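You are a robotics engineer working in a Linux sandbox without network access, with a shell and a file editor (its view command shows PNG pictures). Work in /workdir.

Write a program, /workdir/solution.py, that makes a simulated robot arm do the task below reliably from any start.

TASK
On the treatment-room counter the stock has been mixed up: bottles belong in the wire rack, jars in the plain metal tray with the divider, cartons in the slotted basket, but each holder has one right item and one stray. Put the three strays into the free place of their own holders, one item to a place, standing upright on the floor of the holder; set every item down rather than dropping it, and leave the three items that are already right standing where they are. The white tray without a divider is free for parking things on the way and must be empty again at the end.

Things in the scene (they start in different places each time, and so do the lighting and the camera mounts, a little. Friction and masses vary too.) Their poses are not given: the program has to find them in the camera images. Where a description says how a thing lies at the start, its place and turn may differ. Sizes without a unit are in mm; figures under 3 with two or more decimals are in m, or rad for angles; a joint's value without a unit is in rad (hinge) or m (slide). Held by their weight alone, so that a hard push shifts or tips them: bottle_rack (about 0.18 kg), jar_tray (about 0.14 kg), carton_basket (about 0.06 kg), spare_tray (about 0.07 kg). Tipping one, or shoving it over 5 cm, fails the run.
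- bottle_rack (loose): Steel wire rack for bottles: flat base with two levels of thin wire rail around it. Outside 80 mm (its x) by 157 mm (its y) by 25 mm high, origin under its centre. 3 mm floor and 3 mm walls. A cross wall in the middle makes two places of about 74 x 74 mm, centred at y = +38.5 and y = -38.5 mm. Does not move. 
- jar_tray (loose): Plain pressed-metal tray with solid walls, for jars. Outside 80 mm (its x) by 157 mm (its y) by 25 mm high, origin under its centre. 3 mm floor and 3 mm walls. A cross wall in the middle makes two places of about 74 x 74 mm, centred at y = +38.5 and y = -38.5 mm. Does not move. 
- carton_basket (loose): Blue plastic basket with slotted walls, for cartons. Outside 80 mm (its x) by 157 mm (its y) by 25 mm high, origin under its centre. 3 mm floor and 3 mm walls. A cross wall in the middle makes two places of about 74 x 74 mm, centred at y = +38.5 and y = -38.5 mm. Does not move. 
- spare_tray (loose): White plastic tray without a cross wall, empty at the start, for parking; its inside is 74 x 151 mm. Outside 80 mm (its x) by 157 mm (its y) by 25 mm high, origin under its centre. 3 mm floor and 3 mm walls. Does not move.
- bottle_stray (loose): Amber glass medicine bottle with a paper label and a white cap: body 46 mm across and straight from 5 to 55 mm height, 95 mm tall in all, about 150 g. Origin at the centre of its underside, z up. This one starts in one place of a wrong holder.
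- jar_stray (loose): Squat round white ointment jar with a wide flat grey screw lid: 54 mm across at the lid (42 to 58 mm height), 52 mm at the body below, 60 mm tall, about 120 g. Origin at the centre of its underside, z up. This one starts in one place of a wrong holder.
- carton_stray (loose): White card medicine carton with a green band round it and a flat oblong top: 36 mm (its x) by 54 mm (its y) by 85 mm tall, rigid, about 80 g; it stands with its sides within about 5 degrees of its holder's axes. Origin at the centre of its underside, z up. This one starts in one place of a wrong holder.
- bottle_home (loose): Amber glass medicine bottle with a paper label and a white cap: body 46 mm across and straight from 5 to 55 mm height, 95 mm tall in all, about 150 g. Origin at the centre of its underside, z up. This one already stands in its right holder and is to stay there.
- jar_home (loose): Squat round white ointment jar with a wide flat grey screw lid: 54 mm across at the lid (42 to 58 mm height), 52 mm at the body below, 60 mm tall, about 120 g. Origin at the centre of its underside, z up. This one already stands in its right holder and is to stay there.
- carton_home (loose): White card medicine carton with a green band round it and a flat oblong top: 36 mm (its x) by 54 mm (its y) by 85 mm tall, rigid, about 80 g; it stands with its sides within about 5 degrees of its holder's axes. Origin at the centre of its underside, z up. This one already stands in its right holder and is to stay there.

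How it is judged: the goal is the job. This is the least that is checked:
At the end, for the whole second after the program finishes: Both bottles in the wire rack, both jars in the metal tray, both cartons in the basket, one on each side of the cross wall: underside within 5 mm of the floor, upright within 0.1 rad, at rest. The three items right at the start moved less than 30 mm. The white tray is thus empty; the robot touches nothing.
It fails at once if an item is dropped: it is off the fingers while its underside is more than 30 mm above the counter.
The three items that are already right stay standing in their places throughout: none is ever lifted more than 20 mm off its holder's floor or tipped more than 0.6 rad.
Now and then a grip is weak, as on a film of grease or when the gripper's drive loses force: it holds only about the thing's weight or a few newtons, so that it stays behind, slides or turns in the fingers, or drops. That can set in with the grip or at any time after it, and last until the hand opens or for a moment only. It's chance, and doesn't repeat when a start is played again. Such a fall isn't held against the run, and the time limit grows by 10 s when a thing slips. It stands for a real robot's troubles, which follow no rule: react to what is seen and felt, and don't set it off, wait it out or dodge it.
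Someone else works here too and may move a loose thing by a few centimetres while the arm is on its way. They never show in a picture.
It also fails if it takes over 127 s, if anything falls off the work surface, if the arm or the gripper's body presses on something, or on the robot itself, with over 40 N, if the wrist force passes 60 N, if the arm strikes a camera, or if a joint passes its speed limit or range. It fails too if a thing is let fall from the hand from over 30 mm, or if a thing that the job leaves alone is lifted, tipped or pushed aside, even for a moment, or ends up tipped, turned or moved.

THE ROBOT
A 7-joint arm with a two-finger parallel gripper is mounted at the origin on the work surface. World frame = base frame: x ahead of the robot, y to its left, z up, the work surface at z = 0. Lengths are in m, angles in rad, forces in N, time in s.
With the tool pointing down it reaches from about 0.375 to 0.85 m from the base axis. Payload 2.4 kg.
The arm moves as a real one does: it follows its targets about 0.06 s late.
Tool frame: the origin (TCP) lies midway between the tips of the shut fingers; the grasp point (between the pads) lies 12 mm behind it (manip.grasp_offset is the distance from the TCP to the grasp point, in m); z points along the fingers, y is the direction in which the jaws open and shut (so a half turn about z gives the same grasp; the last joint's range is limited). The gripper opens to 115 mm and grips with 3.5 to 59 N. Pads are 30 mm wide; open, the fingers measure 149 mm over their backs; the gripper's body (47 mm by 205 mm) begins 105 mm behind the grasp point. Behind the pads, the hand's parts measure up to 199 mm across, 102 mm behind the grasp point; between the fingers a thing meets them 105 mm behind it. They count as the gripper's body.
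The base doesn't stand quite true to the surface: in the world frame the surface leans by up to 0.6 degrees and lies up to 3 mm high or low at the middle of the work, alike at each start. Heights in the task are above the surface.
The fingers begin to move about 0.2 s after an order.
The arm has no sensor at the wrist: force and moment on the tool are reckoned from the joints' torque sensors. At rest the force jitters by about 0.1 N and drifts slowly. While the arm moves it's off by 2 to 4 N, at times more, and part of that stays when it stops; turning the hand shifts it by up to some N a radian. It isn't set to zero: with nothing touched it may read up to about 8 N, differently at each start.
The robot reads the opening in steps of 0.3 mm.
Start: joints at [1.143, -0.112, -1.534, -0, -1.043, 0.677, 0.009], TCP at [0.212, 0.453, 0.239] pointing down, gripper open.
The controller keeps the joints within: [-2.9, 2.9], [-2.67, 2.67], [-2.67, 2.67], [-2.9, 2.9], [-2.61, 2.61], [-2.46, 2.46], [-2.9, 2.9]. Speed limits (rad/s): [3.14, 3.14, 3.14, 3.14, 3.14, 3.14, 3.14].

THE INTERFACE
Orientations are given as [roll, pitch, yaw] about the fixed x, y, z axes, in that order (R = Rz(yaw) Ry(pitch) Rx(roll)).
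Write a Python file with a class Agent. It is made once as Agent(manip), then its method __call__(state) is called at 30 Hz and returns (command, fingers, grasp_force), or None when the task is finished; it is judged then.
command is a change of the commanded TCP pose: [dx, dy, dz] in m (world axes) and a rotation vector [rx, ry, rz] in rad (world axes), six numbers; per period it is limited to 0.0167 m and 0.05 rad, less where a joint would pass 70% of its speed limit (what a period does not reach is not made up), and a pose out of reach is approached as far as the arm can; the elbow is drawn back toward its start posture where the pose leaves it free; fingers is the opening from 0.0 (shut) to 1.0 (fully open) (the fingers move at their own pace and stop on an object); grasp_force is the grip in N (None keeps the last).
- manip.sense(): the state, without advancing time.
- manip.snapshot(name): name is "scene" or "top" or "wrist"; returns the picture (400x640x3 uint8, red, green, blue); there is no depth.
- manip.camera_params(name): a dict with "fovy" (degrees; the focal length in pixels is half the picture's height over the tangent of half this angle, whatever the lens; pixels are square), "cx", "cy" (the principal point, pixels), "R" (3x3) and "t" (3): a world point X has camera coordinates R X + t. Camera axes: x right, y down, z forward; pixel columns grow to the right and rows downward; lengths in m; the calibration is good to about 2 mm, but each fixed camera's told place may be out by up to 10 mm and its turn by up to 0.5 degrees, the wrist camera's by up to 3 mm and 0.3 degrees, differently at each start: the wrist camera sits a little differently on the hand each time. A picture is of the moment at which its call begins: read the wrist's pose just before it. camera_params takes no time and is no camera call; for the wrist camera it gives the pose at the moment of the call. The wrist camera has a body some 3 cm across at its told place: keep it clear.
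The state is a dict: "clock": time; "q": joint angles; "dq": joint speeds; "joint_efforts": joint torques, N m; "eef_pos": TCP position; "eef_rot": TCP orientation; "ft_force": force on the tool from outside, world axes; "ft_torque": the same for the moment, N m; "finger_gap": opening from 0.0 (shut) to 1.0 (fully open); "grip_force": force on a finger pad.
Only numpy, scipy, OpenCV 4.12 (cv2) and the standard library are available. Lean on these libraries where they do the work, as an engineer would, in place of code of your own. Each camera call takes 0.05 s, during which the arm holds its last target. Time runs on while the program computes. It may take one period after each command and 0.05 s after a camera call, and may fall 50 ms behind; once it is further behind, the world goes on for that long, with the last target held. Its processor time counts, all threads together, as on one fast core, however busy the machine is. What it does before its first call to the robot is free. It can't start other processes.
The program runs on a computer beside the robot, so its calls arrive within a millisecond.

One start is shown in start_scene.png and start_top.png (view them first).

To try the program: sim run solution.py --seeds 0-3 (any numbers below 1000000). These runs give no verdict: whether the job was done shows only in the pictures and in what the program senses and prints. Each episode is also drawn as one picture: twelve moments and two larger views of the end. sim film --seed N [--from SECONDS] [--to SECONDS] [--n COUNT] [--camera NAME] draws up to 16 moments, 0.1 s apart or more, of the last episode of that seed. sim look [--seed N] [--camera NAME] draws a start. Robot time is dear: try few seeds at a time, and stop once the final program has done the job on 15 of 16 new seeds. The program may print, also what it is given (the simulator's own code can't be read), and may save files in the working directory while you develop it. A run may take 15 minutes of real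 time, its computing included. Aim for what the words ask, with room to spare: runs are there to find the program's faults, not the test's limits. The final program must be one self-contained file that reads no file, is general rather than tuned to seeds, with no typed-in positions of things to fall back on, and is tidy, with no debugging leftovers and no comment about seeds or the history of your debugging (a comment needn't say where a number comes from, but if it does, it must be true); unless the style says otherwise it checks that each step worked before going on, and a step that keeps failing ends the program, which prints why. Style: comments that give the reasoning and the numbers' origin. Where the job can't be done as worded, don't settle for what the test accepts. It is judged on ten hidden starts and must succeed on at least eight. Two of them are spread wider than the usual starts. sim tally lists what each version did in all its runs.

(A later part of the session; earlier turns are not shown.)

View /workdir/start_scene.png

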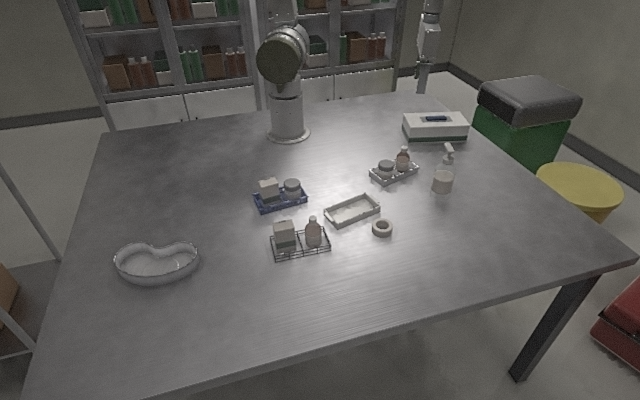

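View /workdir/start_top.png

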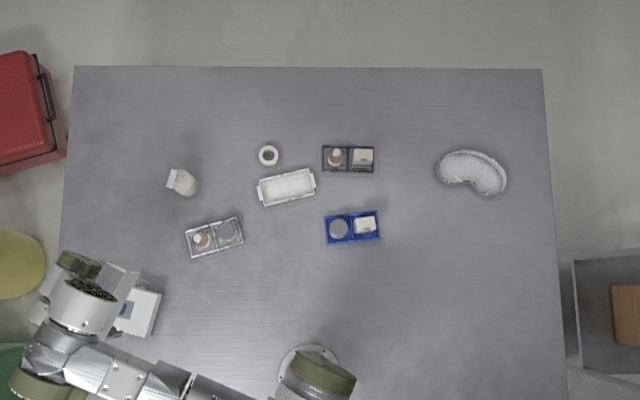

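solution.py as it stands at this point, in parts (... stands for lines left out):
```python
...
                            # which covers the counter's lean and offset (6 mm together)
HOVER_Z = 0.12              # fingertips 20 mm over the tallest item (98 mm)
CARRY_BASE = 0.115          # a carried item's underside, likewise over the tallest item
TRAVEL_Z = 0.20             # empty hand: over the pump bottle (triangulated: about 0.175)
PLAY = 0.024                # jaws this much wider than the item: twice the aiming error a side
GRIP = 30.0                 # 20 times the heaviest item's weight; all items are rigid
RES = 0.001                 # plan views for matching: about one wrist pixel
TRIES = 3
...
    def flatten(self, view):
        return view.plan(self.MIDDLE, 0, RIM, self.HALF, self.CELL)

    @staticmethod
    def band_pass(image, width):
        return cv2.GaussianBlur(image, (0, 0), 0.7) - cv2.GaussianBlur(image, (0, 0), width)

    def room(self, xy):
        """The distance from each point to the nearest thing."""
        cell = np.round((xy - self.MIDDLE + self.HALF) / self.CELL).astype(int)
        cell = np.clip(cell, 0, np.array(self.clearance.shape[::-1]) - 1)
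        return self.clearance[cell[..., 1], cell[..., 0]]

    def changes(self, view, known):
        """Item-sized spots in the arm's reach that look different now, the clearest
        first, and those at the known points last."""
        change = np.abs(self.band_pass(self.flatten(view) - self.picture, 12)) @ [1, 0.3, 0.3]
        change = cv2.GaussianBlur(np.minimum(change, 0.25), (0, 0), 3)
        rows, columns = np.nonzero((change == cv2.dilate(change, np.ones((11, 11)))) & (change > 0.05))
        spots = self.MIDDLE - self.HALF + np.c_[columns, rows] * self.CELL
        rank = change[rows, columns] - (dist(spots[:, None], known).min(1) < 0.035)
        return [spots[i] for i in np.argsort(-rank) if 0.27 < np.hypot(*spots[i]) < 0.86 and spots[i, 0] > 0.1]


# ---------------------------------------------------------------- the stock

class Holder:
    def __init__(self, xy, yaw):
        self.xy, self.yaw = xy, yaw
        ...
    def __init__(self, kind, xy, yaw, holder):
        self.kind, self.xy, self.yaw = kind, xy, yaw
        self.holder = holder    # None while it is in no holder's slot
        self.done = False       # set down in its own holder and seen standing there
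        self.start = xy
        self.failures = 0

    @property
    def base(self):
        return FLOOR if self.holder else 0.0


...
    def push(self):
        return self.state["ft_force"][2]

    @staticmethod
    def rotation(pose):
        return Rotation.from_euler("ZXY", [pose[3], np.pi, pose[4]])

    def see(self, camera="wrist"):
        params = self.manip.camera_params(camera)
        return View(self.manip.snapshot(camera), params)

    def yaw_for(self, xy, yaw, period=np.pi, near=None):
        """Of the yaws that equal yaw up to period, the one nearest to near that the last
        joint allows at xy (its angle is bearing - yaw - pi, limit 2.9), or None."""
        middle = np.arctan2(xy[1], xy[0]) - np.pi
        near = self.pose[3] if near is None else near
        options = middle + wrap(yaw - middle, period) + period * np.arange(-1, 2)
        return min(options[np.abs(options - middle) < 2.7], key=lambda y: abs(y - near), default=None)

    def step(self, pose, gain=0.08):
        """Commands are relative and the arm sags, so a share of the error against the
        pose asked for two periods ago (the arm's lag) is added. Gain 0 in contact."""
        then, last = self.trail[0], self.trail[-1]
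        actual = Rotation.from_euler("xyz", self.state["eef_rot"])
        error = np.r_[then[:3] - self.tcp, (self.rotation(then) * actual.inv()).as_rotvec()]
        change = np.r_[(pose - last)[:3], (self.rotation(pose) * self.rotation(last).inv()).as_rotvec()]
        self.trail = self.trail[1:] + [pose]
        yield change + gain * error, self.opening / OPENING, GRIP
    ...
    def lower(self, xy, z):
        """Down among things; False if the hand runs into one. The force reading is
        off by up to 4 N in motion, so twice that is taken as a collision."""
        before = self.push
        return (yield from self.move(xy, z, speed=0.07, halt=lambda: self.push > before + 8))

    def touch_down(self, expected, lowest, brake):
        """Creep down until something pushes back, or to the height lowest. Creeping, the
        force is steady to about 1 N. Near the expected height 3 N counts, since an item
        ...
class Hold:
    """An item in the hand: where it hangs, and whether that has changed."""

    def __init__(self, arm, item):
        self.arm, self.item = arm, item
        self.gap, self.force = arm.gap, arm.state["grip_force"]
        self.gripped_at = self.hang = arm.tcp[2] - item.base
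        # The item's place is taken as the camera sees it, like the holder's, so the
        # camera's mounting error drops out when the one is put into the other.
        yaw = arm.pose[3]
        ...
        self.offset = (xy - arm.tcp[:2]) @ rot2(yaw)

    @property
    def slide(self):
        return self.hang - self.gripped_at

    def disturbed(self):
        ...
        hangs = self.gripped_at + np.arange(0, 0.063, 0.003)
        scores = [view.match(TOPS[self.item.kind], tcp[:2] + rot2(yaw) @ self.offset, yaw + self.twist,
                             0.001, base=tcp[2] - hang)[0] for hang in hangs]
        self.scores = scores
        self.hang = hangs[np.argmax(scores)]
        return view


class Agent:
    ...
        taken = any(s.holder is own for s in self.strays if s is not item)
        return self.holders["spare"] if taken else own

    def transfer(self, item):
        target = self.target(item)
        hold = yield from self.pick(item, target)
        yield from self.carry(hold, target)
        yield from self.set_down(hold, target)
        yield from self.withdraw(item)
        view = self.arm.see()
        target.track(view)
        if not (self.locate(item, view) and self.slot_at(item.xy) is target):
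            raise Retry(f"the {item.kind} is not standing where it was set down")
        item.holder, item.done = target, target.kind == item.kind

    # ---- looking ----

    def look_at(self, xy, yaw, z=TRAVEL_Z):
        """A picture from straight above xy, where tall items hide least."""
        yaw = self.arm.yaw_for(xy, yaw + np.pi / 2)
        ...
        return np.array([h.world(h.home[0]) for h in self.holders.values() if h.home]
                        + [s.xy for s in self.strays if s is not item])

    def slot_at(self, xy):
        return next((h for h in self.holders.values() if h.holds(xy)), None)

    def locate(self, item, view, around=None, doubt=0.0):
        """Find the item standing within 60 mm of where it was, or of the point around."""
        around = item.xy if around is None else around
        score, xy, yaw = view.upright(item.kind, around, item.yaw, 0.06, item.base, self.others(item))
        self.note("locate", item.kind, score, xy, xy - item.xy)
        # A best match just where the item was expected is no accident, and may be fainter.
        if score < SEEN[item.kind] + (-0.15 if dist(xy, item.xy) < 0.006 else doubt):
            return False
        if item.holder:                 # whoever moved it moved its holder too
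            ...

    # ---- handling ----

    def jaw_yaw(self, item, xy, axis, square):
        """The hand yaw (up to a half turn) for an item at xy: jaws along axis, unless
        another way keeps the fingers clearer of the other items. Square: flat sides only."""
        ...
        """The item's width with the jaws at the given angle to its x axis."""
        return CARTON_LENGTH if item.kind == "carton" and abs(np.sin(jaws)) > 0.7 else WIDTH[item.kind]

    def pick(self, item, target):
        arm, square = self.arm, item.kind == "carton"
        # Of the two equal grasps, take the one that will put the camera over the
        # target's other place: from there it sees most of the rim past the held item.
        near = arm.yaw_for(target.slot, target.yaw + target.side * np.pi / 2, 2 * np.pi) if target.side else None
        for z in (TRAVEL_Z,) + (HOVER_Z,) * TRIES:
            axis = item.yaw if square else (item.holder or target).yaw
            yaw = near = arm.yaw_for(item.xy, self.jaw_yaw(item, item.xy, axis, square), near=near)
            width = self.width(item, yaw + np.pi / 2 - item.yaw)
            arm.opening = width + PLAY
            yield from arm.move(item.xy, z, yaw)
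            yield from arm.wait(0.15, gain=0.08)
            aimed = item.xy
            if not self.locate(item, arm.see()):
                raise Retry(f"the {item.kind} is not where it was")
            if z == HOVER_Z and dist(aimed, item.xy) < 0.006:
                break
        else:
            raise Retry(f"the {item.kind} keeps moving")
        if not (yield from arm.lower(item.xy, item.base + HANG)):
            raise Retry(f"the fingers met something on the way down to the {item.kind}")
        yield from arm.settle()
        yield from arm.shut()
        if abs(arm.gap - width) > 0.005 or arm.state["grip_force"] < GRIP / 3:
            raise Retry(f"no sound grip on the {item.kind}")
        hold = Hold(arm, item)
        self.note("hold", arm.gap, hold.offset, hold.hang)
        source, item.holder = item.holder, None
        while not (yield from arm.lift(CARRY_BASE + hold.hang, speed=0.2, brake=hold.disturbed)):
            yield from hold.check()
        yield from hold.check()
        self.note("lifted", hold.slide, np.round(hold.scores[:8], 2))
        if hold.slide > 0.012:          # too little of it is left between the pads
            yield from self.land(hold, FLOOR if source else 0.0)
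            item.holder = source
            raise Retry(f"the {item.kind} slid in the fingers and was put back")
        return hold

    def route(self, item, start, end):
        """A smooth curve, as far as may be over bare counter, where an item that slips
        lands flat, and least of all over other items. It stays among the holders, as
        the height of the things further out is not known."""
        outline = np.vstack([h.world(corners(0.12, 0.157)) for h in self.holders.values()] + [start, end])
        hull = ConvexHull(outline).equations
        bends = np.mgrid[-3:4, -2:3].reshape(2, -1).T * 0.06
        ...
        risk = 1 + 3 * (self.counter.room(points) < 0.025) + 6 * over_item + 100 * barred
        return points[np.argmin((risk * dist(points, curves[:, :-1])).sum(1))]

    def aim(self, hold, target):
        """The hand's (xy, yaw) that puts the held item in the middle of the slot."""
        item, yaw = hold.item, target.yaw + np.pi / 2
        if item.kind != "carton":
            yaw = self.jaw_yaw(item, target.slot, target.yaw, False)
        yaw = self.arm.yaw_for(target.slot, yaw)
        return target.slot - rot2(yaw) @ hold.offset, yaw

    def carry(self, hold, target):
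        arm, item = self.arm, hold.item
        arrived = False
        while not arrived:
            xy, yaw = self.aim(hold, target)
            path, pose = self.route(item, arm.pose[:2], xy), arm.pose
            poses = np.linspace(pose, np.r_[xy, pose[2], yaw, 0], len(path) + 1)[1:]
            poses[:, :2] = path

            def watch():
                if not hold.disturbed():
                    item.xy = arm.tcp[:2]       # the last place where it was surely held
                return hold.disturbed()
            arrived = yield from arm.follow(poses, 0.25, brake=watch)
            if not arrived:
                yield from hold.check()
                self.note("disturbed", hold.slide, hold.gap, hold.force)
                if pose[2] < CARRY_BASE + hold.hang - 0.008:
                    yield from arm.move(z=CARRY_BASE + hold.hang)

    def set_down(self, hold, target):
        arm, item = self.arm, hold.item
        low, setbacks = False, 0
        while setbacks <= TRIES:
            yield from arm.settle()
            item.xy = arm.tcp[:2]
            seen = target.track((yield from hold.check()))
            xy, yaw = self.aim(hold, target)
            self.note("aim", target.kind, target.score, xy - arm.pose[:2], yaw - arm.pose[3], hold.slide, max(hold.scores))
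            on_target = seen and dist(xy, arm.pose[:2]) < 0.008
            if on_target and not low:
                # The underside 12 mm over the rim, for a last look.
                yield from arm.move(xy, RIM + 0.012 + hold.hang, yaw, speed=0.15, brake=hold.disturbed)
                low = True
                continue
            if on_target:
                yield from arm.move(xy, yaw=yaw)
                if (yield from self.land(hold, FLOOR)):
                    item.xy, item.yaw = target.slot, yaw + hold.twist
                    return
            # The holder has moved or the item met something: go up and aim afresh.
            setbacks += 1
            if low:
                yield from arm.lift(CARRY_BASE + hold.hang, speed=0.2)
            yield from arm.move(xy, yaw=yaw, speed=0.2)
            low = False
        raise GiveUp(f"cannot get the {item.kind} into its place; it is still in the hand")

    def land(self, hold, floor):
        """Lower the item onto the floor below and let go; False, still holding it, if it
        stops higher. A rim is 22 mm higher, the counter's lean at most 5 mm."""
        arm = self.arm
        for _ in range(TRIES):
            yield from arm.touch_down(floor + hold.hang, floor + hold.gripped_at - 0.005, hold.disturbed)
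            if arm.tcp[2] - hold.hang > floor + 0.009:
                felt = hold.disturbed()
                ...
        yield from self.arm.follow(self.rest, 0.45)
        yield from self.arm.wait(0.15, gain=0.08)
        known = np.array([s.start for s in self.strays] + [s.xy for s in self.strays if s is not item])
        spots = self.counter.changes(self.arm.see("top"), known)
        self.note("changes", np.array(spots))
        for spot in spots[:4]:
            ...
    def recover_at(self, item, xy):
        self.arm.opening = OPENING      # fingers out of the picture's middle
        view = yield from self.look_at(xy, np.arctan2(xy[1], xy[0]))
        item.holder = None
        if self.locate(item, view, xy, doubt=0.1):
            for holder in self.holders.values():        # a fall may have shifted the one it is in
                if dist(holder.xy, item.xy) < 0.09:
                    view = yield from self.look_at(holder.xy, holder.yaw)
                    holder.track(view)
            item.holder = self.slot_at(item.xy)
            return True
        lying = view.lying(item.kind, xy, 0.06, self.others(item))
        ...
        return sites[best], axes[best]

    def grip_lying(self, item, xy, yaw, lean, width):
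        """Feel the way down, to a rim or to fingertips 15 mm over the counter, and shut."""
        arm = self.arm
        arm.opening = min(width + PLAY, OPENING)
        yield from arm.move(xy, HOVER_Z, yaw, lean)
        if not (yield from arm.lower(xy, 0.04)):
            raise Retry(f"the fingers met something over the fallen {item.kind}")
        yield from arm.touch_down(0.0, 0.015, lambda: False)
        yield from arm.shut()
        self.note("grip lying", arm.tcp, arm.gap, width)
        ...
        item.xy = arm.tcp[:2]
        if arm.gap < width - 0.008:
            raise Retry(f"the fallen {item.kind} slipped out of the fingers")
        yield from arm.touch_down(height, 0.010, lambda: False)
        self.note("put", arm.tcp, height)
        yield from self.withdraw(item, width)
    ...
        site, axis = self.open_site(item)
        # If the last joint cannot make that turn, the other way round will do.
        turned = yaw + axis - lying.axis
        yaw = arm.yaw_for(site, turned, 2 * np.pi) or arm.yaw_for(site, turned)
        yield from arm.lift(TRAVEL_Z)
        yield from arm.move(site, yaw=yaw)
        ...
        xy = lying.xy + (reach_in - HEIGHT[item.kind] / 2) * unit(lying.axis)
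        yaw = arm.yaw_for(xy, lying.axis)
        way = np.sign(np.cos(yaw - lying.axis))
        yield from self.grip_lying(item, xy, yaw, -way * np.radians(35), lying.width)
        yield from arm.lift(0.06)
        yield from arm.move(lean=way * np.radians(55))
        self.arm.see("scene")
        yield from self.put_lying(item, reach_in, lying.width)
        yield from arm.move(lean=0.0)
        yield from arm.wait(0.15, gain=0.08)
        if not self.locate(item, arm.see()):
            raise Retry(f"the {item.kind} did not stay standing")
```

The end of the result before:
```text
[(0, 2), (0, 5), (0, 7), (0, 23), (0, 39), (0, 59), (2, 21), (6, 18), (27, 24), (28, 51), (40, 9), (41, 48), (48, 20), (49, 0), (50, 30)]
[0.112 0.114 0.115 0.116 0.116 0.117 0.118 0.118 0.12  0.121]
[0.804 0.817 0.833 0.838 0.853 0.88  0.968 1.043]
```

```bash
cd /workdir; cat > t2.py <<'E'
import pickle,numpy as np,cv2
from solution import *
p=pickle.load(open('data/p0.pkl','rb'))[0][1]; T=[]
for i in (2,5,7,23,39,59,21,18,24,51):
    im=cv2.imread(f'looks/top_{i}.png'); v=View(im[...,::-1],p); H=[Holder(*r) for r in v.rims()[:4]]
    D=cv2.resize(im,None,fx=3,fy=3,interpolation=cv2.INTER_CUBIC)
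    for h in H:
        for s in (1,-1):
            X=np.c_[h.world(corners(.205,.047)+[0,s*PLACE_Y]),[.17]*4]; q=(X@v.R.T+v.t)@v.K.T
            cv2.polylines(D,[np.int32(3*q[:,:2]/q[:,2:])],True,(0,255,0))
    T.append(D[300:800,420:800])
cv2.imwrite('m.png',np.vstack([np.hstack(T[:5]),np.hstack(T[5:])]))
E
python3 t2.py
```

View /workdir/m.png

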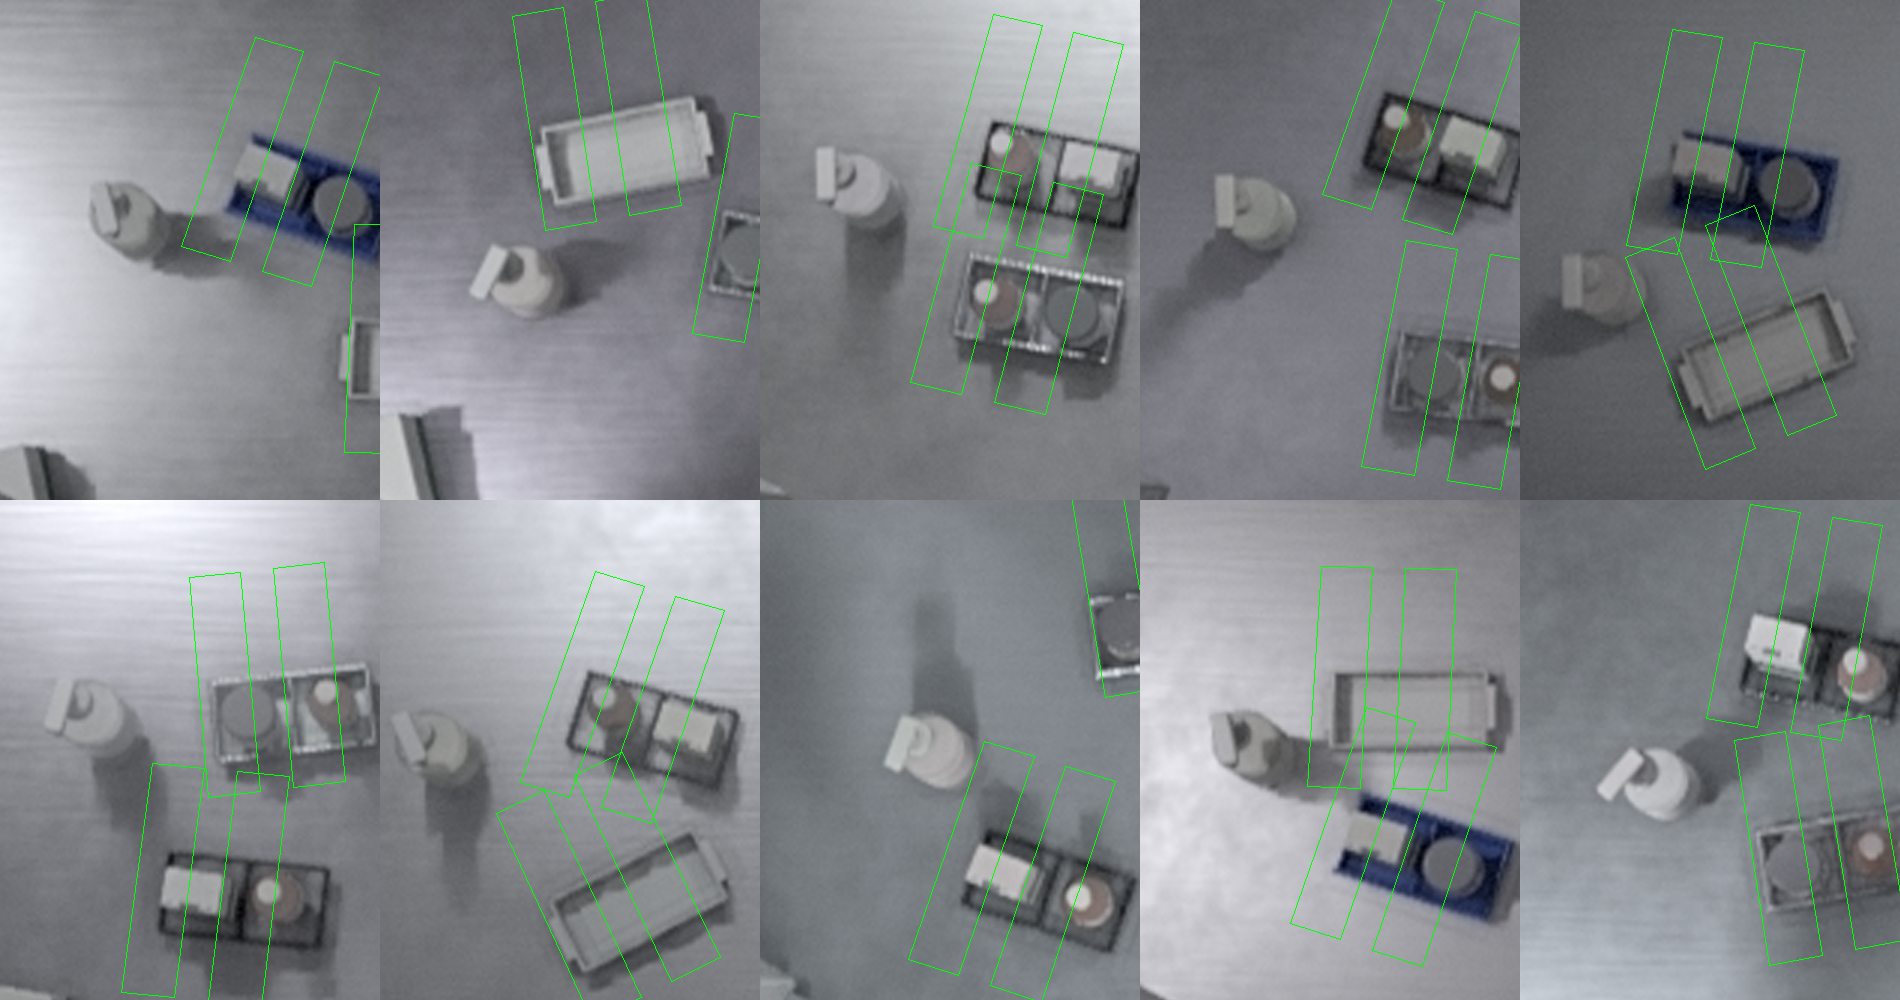

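```bash
cd /workdir; python3 - <<'E'
s=open('solution.py').read()
def rep(a,b):
    global s
    assert s.count(a)==1,(s.count(a),a); s=s.replace(a,b)
rep('TRAVEL_Z = 0.20             # empty hand: over the pump bottle (triangulated: about 0.175)','TRAVEL_Z = 0.22             # over the tallest thing about, a pump bottle (triangulated: 0.17 to 0.19)')
rep("GRIP = 30.0                 # 20 times the heaviest item's weight; all items are rigid","GRIP = 25.0                 # 17 times the heaviest item's weight; all items are rigid")
# ranking of changes
rep('''    def changes(self, view, known):
        """Item-sized spots in the arm's reach that look different now, the clearest
        first, and those at the known points last."""''','''    def changes(self, view, near, known):
        """Item-sized spots in the arm's reach that look different now. The clearest and
        nearest come first; those at the known points, which changed anyway, come later."""''')
rep('rank = change[rows, columns] - (dist(spots[:, None], known).min(1) < 0.035)','rank = change[rows, columns] - 0.4 * dist(spots, near) - 0.15 * (dist(spots[:, None], known).min(1) < 0.035)')
rep('self.arm.see("top"), known)','self.arm.see("top"), item.xy, known)')
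# yaw clamp
a=s.index('    def yaw_for('); b=s.index('    def step(')
s=s[:a]+'''    @staticmethod
    def allowed_yaw(xy, yaw):
        """The nearest yaw that the last joint allows at xy: its angle is
        bearing - yaw - pi, and its limit 2.9."""
        middle = np.arctan2(xy[1], xy[0]) - np.pi
        return middle + np.clip(wrap(yaw - middle, 2 * np.pi), -2.7, 2.7)

    def yaw_for(self, xy, yaw, near=None):
        """Of the two yaws that give the same grasp, the allowed one that is nearer to near."""
        near = self.pose[3] if near is None else near
        options = [self.allowed_yaw(xy, yaw + turn) for turn in (0, np.pi)]
        return min(options, key=lambda y: (abs(wrap(y - yaw, np.pi)) > 1e-6, abs(y - near)))

'''+s[b:]
rep('''        yaw = arm.yaw_for(site, turned, 2 * np.pi) or arm.yaw_for(site, turned)''','''        yaw = arm.yaw_for(site, turned, near=arm.allowed_yaw(site, turned))''')
rep('''        before = self.push
''','''        if dist(self.tcp, self.pose[:3]) > 0.025:
            raise GiveUp("the arm cannot reach the spot")
        before = self.push
''')
rep('''        self.scores = scores
        self.hang = hangs[np.argmax(scores)]
''','''        self.scores = scores
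        # An item's lower edges can mimic a slide, so a change has to match clearly better.
        self.hang = hangs[np.argmax(scores + 0.1 * (np.abs(hangs - self.hang) < 0.007))]
''')
rep('''    def __init__(self, arm, item):
        self.arm, self.item = arm, item
''','''    def __init__(self, arm, item):
        self.arm, self.item = arm, item
        # Away from the holders anything may be in the way.
        self.clear = CARRY_BASE if item.holder else TRAVEL_Z
''')
rep('''    @property
    def slide(self):''','''    @property
    def carry_z(self):
        return self.clear + self.hang

    @property
    def slide(self):''')
s=s.replace('CARRY_BASE + hold.hang','hold.carry_z')
rep('corners(0.12, 0.157)','corners(0.14, 0.11)')
# pick
a=s.index('    def pick(self'); b=s.index('    def route(self')
s=s[:a]+'''    def pick(self, item, target):
        arm, square = self.arm, item.kind == "carton"
        near = self.placing_yaw(item, target) if target.side else None      # turn while the hand is empty
        for z in (TRAVEL_Z,) + (HOVER_Z,) * TRIES:
            axis = item.yaw if square else (item.holder or target).yaw
            jaws = self.jaws(item, item.xy, axis, (0, np.pi / 2) if square else turns(90, 15))
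            yaw = near = arm.yaw_for(item.xy, jaws + np.pi / 2, near)
            width = self.width(item, jaws)
            arm.opening = width + PLAY
            yield from arm.move(item.xy, z, yaw)
            yield from arm.wait(0.15, gain=0.08)
            aimed = item.xy
            if not self.locate(item, arm.see()):
                raise Retry(f"the {item.kind} is not where it was")
            if z == HOVER_Z and dist(aimed, item.xy) < 0.006:
                break
        else:
            raise Retry(f"the {item.kind} keeps moving")
        if not (yield from arm.lower(item.xy, item.base + HANG)):
            raise Retry(f"the fingers met something on the way down to the {item.kind}")
        yield from arm.settle()
        score, xy, _ = arm.see().match(TOPS[item.kind], item.xy, item.yaw, 0.05, base=item.base)
        if score > SEEN[item.kind] + 0.1 and dist(xy, item.xy) > 0.012:
            raise Retry(f"the {item.kind} was moved while the hand came down")
        yield from arm.shut()
        if abs(arm.gap - width) > 0.005 or arm.state["grip_force"] < GRIP / 3:
            raise Retry(f"no sound grip on the {item.kind}")
        hold, floor = Hold(arm, item), item.base
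        self.note("hold", arm.gap, hold.offset, hold.hang, score)
        item.holder = None
        while arm.pose[2] < hold.carry_z - 0.01:
            yield from arm.lift(hold.carry_z, speed=0.2, brake=hold.disturbed)
            yield from hold.check()
            self.note("lifted", hold.slide, np.round(hold.scores[:10], 2))
            # Half of the jar's or the bottle's length between the pads is gone after 12 mm.
            if hold.slide > 0.012 and (yield from self.land(hold, floor)):
                raise Retry(f"the {item.kind} slid in the fingers and was put back")
        return hold

'''+s[b:]
a=s.index('    def jaw_yaw('); b=s.index('    def pick(self')
s=s[:a]+'''    @staticmethod
    def width(item, jaws):
        """The item's width between jaws that shut along the given direction."""
        lengthwise = item.kind == "carton" and abs(np.sin(jaws - item.yaw)) > 0.7
        return CARTON_LENGTH if lengthwise else WIDTH[item.kind]

    def jaws(self, item, xy, axis, options):
        """The direction for the jaws at xy: along axis, unless turning them by one of
        the options keeps the fingers clearer of the other items."""
        def merit(turn):
            room = finger_room(self.others(item), xy, axis + turn, self.width(item, axis + turn))
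            # A neighbour is up to 27 mm in radius; 13 mm beyond that is room enough.
            return min(room, 0.04) - 0.004 * abs(turn)
        return axis + max(options, key=merit)

    def placing_yaw(self, item, target):
        """Jaws across the holder, and the camera over its other place, from where it
        sees most of the rim past the held item."""
        jaws = self.jaws(item, target.slot, target.yaw, (0,) if item.kind == "carton" else turns(30, 15))
        if target.side:
            return self.arm.allowed_yaw(target.slot, jaws + target.side * np.pi / 2)
        return self.arm.yaw_for(target.slot, jaws + np.pi / 2)

'''+s[b:]
a=s.index('    def aim(self'); b=s.index('    def land(self')
s=s[:a]+'''    def aim(self, hold, target):
        """The hand's (xy, yaw) that puts the held item in the middle of the slot."""
        yaw = self.placing_yaw(hold.item, target)
        return target.slot - rot2(yaw) @ hold.offset, yaw

    def carry(self, hold, xy, yaw):
        """Stops to look at the item whenever the grip changes."""
        arm, item = self.arm, hold.item

        def disturbed():
            item.xy = arm.tcp[:2]       # where to look first if it falls
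            return hold.disturbed()
        while True:
            path, pose = self.route(item, arm.pose[:2], xy), arm.pose
            poses = np.linspace(pose, np.r_[xy, pose[2], yaw, 0], len(path) + 1)[1:]
            poses[:, :2] = path
            if (yield from arm.follow(poses, 0.25, brake=disturbed)):
                return
            yield from hold.check()
            self.note("disturbed", hold.slide, hold.gap, hold.force)
            if pose[2] < hold.carry_z - 0.008:
                yield from arm.move(z=hold.carry_z)

    def set_down(self, hold, target):
        arm, item = self.arm, hold.item
        low, setbacks = False, 0
        while setbacks <= TRIES:
            yield from arm.settle()
            item.xy = arm.tcp[:2]
            seen = target.track((yield from hold.check()))
            xy, yaw = self.aim(hold, target)
            self.note("aim", target.kind, target.score, xy - arm.pose[:2], yaw - arm.pose[3], hold.slide, max(hold.scores))
            on_target = seen and dist(xy, arm.pose[:2]) < 0.008
            if on_target and not low:
                # The underside 12 mm over the rim, for a last look.
                yield from arm.move(xy, RIM + 0.012 + hold.hang, yaw, speed=0.15, brake=hold.disturbed)
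                low = True
                continue
            if on_target:
                yield from arm.move(xy, yaw=yaw)
                if (yield from self.land(hold, FLOOR)):
                    item.xy, item.yaw = target.slot, yaw + hold.twist
                    return
            # The holder has moved or the item met something: go up and aim afresh.
            setbacks += 1
            if low:
                yield from arm.lift(hold.carry_z, speed=0.2)
                low = False
            if not seen:                # step aside, so that the item hides less of it
                xy = xy + 0.05 * unit(yaw)
            yield from arm.move(xy, yaw=yaw, speed=0.2)
        # Perhaps it hangs askew: stand it on the bare counter and take it anew.
        hold.clear = TRAVEL_Z
        site, _ = self.open_site(item)
        yield from arm.move(z=hold.carry_z)
        yield from self.carry(hold, site, arm.yaw_for(site, arm.pose[3]))
        yield from arm.move(z=hold.hang + 0.02, speed=0.15, brake=hold.disturbed)
        if (yield from self.land(hold, 0.0)):
            raise Retry(f"the {item.kind} would not go into its place")
        raise GiveUp(f"the {item.kind} cannot be set down; it is still in the hand")

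'''+s[b:]
a=s.index('    def transfer(self'); b=s.index('    # ---- looking')
s=s[:a]+'''    def transfer(self, item):
        target = self.target(item)
        hold = yield from self.pick(item, target)
        yield from self.carry(hold, *self.aim(hold, target))
        yield from self.set_down(hold, target)
        item.set_in = target
        yield from self.withdraw(item)
        view = self.arm.see()
        target.track(view)
        item.xy = target.slot
        if not (self.locate(item, view) and target.holds(item.xy)):
            raise Retry(f"the {item.kind} is not seen standing where it was set down")
        item.holder = target

'''+s[b:]
rep('''        self.done = False       # set down in its own holder and seen standing there
''','''        self.set_in = None      # the holder on whose floor it was last felt to stand
''')
rep('''    @property
    def base(self):''','''    @property
    def done(self):
        """Set down in its own holder, and seen standing there afterwards."""
        return self.holder is not None and self.holder is self.set_in and self.holder.kind == self.kind

    @property
    def base(self):''')
rep('''        item.holder = None
        while arm''','''        item.holder = item.set_in = None
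        while arm''')
rep('(-0.15 if dist(xy, item.xy) < 0.006 else doubt)','(-0.15 if dist(xy, item.xy) < 0.007 else doubt)')
rep('''            item.holder = self.slot_at(item.xy)''','''            item.holder = next((h for h in self.holders.values() if h.holds(item.xy)), None)''')
a=s.index('    def slot_at('); b=s.index('    def locate(')
s=s[:a]+s[b:]
rep('''        yield from self.put_lying(item, reach_in, lying.width)
''','''        yield from self.put_lying(item, reach_in, lying.width)
        # The TCP, which was under its axis, is now that far beside it.
        item.xy = xy - (lying.radius - height) * unit(lying.axis)
''')
rep('''np.radians(35), lying.width)
''','''np.radians(35), lying.width)
        height = arm.tcp[2]
''')
rep('''        yield from arm.touch_down(0.0, 0.015, lambda: False)''','''        yield from arm.touch_down(0.016, 0.016)''')
rep('arm.touch_down(height, 0.010, lambda: False)','arm.touch_down(height, 0.009)')
rep('expected, lowest, brake):','expected, lowest, brake=lambda: False):')
rep('fingertips 15 mm over','fingertips 16 mm over')
rep('''        self.arm.see("scene")
''','')
open('solution.py','w').write(s)
E
cat > inj.py <<'E'

def INJECT(s, st, r, S={"n": 0, "t": -9, "last": None, "done": set()}):
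    # development only: loosen the jaws part-way through one carry
    p = s.arm.pose; g = s.arm.gap
    if s.arm.opening == 0 and p[2] > 0.145 and g > 0.03:
        if S["last"] is None: S["last"] = p[:2]
        k = "jar" if g > .05 else "bottle" if g > .04 else "carton"
        if k not in S["done"] and dist(p[:2], S["last"]) > DROP_AT.get(k, 9) and st["clock"] > S["t"] + 3:
            S["done"].add(k); S["t"] = st["clock"]; S["g"] = g; print("INJECT", k, st["clock"], p)
    else: S["last"] = None
    if st["clock"] < S["t"] + DUR: return r[0], (S["g"] + 0.002) / OPENING, r[2]
    return r
E
mk(){ (cat solution.py inj.py; echo "DROP_AT=$1; DUR=$2"; cat devtail.py) > $3; }
mk '{"carton":.06}' .3 d1.py; mk '{"bottle":.06}' .3 d2.py
(sim run d1.py --seeds 10 > o1.txt; sim run d2.py --seeds 11 > o2.txt); cat o1.txt o2.txt | grep -v "track\|survey"
```

```text
seed 10: ran (140.21 s, 6.06 s of it while the program computed)
  peaks (forces smoothed over 0.04 s; joint_speed as a share of its limit): {'wrist_N': 11.3, 'joint_speed': 0.44}
  printed:
    id 76061
    9.4 locate jar 0.9024 [0.6669 0.1265] [0. 0.]
    10.4 locate jar 0.8643 [0.6676 0.1277] [0.0007 0.0012]
    12.9 hold 0.053 [-0.001 -0.003] 0.0355 0.8334
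    14.0 lifted 0.021 [0.38 0.38 0.42 0.37 0.62 0.68 0.71 0.72 0.59 0.49]
    15.4 touch [0.6677 0.1285 0.0335] -0.026
    Failed: the jar slid in the fingers and was put back
    18.6 locate jar 0.9343 [0.6632 0.1246] [-0.0044 -0.0032]
    20.0 locate jar 0.8867 [0.6635 0.1277] [0.0002 0.0032]
    21.0 locate jar 0.8684 [0.6644 0.128 ] [0.001  0.0002]
    23.5 hold 0.053 [-0.001 -0.003] 0.0355 0.8205
    25.0 lifted 0.0 [0.65 0.63 0.44 0.42 0.4  0.4  0.49 0.51 0.54 0.54]
    26.8 aim spare 0.5979 [ 0.0005 -0.0019] -0.0 0.0 0.6852
    28.0 aim spare 0.6347 [0.0004 0.0022] -0.0087 0.0 0.6727
    29.9 touch [ 0.6541 -0.0439  0.0379] -0.0006
    32.2 locate jar 0.7409 [ 0.6504 -0.0471] [ 0.0005 -0.0019]
    33.6 locate carton 0.806 [ 0.4816 -0.1298] [ 0.0007 -0.0012]
    34.6 locate carton 0.7315 [ 0.4818 -0.1288] [0.0002 0.001 ]
    37.0 hold 0.0359 [ 0.002 -0.004] 0.0355 0.7792
    38.6 lifted 0.0 [0.84 0.82 0.73 0.56 0.41 0.36 0.36 0.38 0.42 0.43]
    INJECT carton 39.0583 [ 0.5137 -0.072   0.1505 -1.7665  0.    ]
    Failed: the carton slipped out of the fingers
    43.3 locate carton 0.0154 [ 0.5421 -0.0453] [ 0.0136 -0.0034]
       lying carton 0.054 0.0 0.36 [ 0.552 -0.039] -2.9 0.02
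       lying carton 0.054 0.022000000000000002 0.35 [ 0.5503 -0.039 ] -2.98 0.02
       lying carton 0.036 0.0 0.34 [ 0.5383 -0.0179] -1.83 -0.01
       lying carton 0.036 0.022000000000000002 0.44 [0.5475 0.016 ] -1.92 0.03
    46.5 changes [[ 0.58   0.08 ]
     [ 0.66  -0.045]
     [ 0.495 -0.135]
     [ 0.675  0.13 ]
     [ 0.275  0.625]
     [ 0.19   0.57 ]
     [ 0.245  0.7  ]
     [ 0.3    0.7  ]
     [ 0.135  0.565]]
    48.9 locate carton 0.5357 [0.5713 0.0698] [0.0428 0.1118]
       lying carton 0.054 0.0 0.53 [0.5561 0.0624] 1.17 0.31
       lying carton 0.054 0.022000000000000002 0.62 [0.557 0.065] 1.13 0.3
       lying carton 0.036 0.0 0.89 [0.5656 0.0601] 1.15 0.33
       lying carton 0.036 0.022000000000000002 0.73 [0.5668 0.0638] 1.13 0.33
       lying carton 0.054 0.0 0.49 [0.5712 0.0592] 1.15 0.29
       lying carton 0.054 0.022000000000000002 0.59 [0.5566 0.0671] 1.15 0.28
       lying carton 0.036 0.0 0.89 [0.5637 0.0635] 1.15 0.3
       lying carton 0.036 0.022000000000000002 0.7 [0.5646 0.0631] 1.19 0.3
    56.0 grip lying [0.5637 0.0634 0.0143] 0.0847 0.085
    56.0 site [ 0.2666 -0.481 ] 0.5061 0.1498
    63.5 put [ 0.2669 -0.481   0.0135] 0.0143
       lying carton 0.054 0.0 0.46 [ 0.2645 -0.4785] -2.64 0.26
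       lying carton 0.054 0.022000000000000002 0.51 [ 0.2551 -0.4642] -2.62 0.24
       lying carton 0.036 0.0 0.86 [ 0.2591 -0.4722] -2.62 0.28
       lying carton 0.036 0.022000000000000002 0.68 [ 0.2596 -0.474 ] -2.62 0.28
    72.2 grip lying [ 0.2719 -0.465   0.0141] 0.0359 0.036
    75.6 put [ 0.2721 -0.4648  0.0329] 0.028
    79.0 locate carton 0.7672 [ 0.2797 -0.4546] [-0.0032  0.0039]
    79.6 locate carton 0.7601 [ 0.2797 -0.4546] [0. 0.]
    80.6 locate carton 0.7835 [ 0.2797 -0.4546] [0. 0.]
    83.1 hold 0.0359 [ 0.    -0.004] 0.0354 0.8693
    84.3 lifted 0.021 [0.5  0.43 0.32 0.49 0.61 0.71 0.83 0.86 0.62 0.48]
    85.7 touch [ 0.2792 -0.4555  0.03  ] -0.0264
    Failed: the carton slid in the fingers and was put back
    88.9 locate carton 0.775 [ 0.2749 -0.4505] [-0.0048  0.0041]
    89.8 locate carton 0.7551 [ 0.2763 -0.4508] [ 0.0014 -0.0003]
    90.8 locate carton 0.7802 [ 0.2768 -0.4517] [ 0.0005 -0.0009]
    93.3 hold 0.0359 [ 0.    -0.004] 0.0358 0.8605
    95.4 lifted 0.0 [0.83 0.81 0.76 0.44 0.4  0.35 0.33 0.29 0.24 0.25]
    99.0 aim carton 0.8027 [-0.0028 -0.0039] -0.0175 0.003 0.8019
    101.0 aim carton 0.776 [0.0007 0.0012] -0.0 0.003 0.8165
    103.0 touch [0.6713 0.1306 0.0396] -0.0022
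    105.3 locate carton 0.9153 [0.667  0.1286] [-0.0012  0.0007]
    109.0 locate bottle 0.8217 [0.5029 0.0779] [0.0064 0.0034]
    110.0 locate bottle 0.5943 [0.5039 0.0777] [ 0.001  -0.0001]
    112.5 hold 0.045 [ 0.001 -0.004] 0.0354 0.7035
    114.0 lifted 0.0 [0.64 0.57 0.58 0.6  0.59 0.53 0.41 0.3  0.21 0.15]
    115.8 aim bottle 0.7194 [0.0097 0.0017] 0.0 0.0 0.591
    116.6 aim bottle 0.7405 [0.0019 0.0006] -0.0175 0.0 0.5916
    117.9 aim bottle 0.6846 [-0.0041 -0.0002] 0.0524 0.0 0.5803
    120.0 touch [ 0.4881 -0.13    0.0377] -0.0007
    122.3 locate bottle 0.8422 [ 0.493  -0.1296] [0. 0.]
    126.0 locate jar 0.7079 [ 0.6504 -0.0471] [0. 0.]
    127.0 locate jar 0.7307 [ 0.6511 -0.0459] [0.0007 0.0012]
    129.4 hold 0.053 [-0.001 -0.005] 0.0355 0.702
    131.0 lifted 0.003 [0.69 0.7  0.49 0.41 0.29 0.29 0.35 0.41 0.41 0.41]
    132.4 aim jar 0.6261 [-0.0082 -0.0012] 0.0 0.0 0.5908
    133.2 aim jar 0.6297 [-0.0003 -0.    ] -0.0087 0.0 0.645
    134.4 aim jar 0.6626 [0.0001 0.001 ] 0.0 0.0 0.6448
    136.3 touch [0.4981 0.0743 0.0394] 0.0008
    138.7 locate jar 0.6181 [0.492 0.073] [-0.0012 -0.0019]
    Done: all three strays stand in their own holders.
seed 10 drawn, picture: /workdir/pics/film_18_10.png
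1 run
seed 11: ran (117.93 s, 4.07 s of it while the program computed)
  peaks (forces smoothed over 0.04 s; joint_speed as a share of its limit): {'wrist_N': 11.38, 'joint_speed': 0.52}
  printed:
    id 66721
    9.4 locate jar 0.8816 [0.52   0.2173] [0. 0.]
    10.4 locate jar 0.857 [0.5211 0.2211] [0.001  0.0039]
    12.8 hold 0.053 [ 0.003 -0.001] 0.0356 0.8809
    14.4 lifted 0.006 [0.55 0.58 0.62 0.45 0.35 0.36 0.38 0.34 0.36 0.37]
    17.4 aim spare 0.5547 [-0.0003 -0.001 ] 0.0 0.003 0.6488
    18.5 aim spare 0.6747 [0.0003 0.001 ] -0.0 0.006 0.5968
    20.8 touch [ 0.6225 -0.2788  0.0365] -0.0081
    23.1 locate jar 0.6921 [ 0.6216 -0.2809] [0.0018 0.0026]
    26.3 locate carton 0.8442 [0.6293 0.1567] [0.0015 0.0048]
    27.4 locate carton 0.6508 [0.6296 0.1576] [0.0003 0.001 ]
    29.9 hold 0.0359 [-0.001 -0.001] 0.0355 0.773
    31.4 lifted 0.0 [0.72 0.63 0.54 0.5  0.34 0.31 0.27 0.25 0.19 0.24]
    32.9 aim carton 0.7261 [0.0017 0.0027] 0.0 0.0 0.7571
    34.1 aim carton 0.7013 [ 0.0007 -0.0012] 0.0 0.0 0.7699
    36.1 touch [0.5292 0.2167 0.039 ] 0.0005
    38.4 locate carton 0.881 [0.5293 0.2169] [ 0.001  -0.0003]
    42.1 locate bottle 0.7444 [ 0.5028 -0.2552] [0.001 0.003]
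    43.1 locate bottle 0.5643 [ 0.5028 -0.2532] [-0.     0.002]
    45.5 hold 0.0453 [ 0.004 -0.001] 0.0356 0.5819
    47.1 lifted 0.0 [0.53 0.49 0.49 0.54 0.56 0.56 0.44 0.25 0.15 0.13]
    INJECT bottle 47.55 [ 0.55   -0.2073  0.1506 -1.5876  0.    ]
    Failed: the bottle slipped out of the fingers
    52.0 locate bottle 0.297 [ 0.6163 -0.2251] [ 0.0444 -0.0426]
       lying bottle 0.046 0.0 0.48 [ 0.5679 -0.2396] -1.73 -0.0
       lying bottle 0.046 0.022000000000000002 0.51 [ 0.5685 -0.2332] -1.73 -0.0
    55.0 changes [[ 0.735 -0.11 ]
     [ 0.69  -0.125]
     [ 0.625 -0.275]
     [ 0.505 -0.245]
     [ 0.525  0.215]
     [ 0.64   0.17 ]
     [ 0.275  0.635]
     [ 0.25   0.7  ]
     [ 0.165  0.62 ]
     [ 0.11   0.64 ]]
    58.1 locate bottle 0.1831 [ 0.7411 -0.1179] [0.1691 0.0645]
       lying bottle 0.046 0.0 0.74 [ 0.733 -0.12 ] 0.35 0.68
       lying bottle 0.046 0.022000000000000002 0.57 [ 0.7346 -0.1187] 0.38 0.65
       lying bottle 0.046 0.0 0.74 [ 0.731 -0.117] 0.33 0.72
       lying bottle 0.046 0.022000000000000002 0.62 [ 0.732 -0.118] 0.35 0.7
    64.3 grip lying [ 0.7315 -0.1169  0.0142] 0.0453 0.046
    64.3 site [ 0.1797 -0.4234] 0.4014 0.1339
    70.6 put [ 0.1799 -0.4236  0.0147] 0.0142
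       lying bottle 0.046 0.0 0.72 [ 0.1801 -0.4229] 0.4 0.75
       lying bottle 0.046 0.022000000000000002 0.52 [ 0.1804 -0.4239] 0.37 0.73
    78.1 grip lying [ 0.1619 -0.4311  0.0143] 0.0453 0.046
    81.9 put [ 0.1619 -0.4298  0.0271] 0.028
    85.3 locate bottle 0.8459 [ 0.1481 -0.436 ] [-0.006  -0.0021]
    86.4 locate bottle 0.8418 [ 0.1501 -0.436 ] [0.002 0.   ]
    87.4 locate bottle 0.5633 [ 0.1511 -0.435 ] [0.001 0.001]
    89.8 hold 0.0453 [ 0.001 -0.001] 0.0353 0.6444
    91.9 lifted 0.003 [0.55 0.56 0.51 0.54 0.58 0.61 0.57 0.43 0.28 0.23]
    96.2 aim bottle 0.8163 [-0.0009 -0.006 ] 0.0 0.0 0.5489
    98.2 aim bottle 0.7181 [0.0038 0.001 ] 0.0611 0.003 0.5162
    100.2 touch [0.6328 0.1555 0.0387] -0.0026
    102.5 locate bottle 0.8789 [0.632  0.1528] [ 0.0048 -0.0013]
    104.6 locate jar 0.66 [ 0.6216 -0.2809] [0. 0.]
    105.6 locate jar 0.6733 [ 0.6219 -0.2799] [0.0003 0.001 ]
    108.1 hold 0.053 [-0.    -0.004] 0.0354 0.6428
    109.6 lifted 0.003 [0.44 0.51 0.34 0.35 0.29 0.22 0.26 0.25 0.24 0.27]
    110.8 aim jar 0.6308 [ 0.0007 -0.0039] 0.0175 0.0 0.496
    112.0 aim jar 0.6227 [-0.003  -0.0002] -0.0262 0.003 0.4816
    114.1 touch [ 0.5079 -0.2523  0.0388] -0.0026
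    116.4 locate jar 0.594 [ 0.5081 -0.2543] [ 0.002 -0.002]
    Done: all three strays stand in their own holders.
seed 11 drawn, picture: /workdir/pics/film_19_11.png
1 run
```

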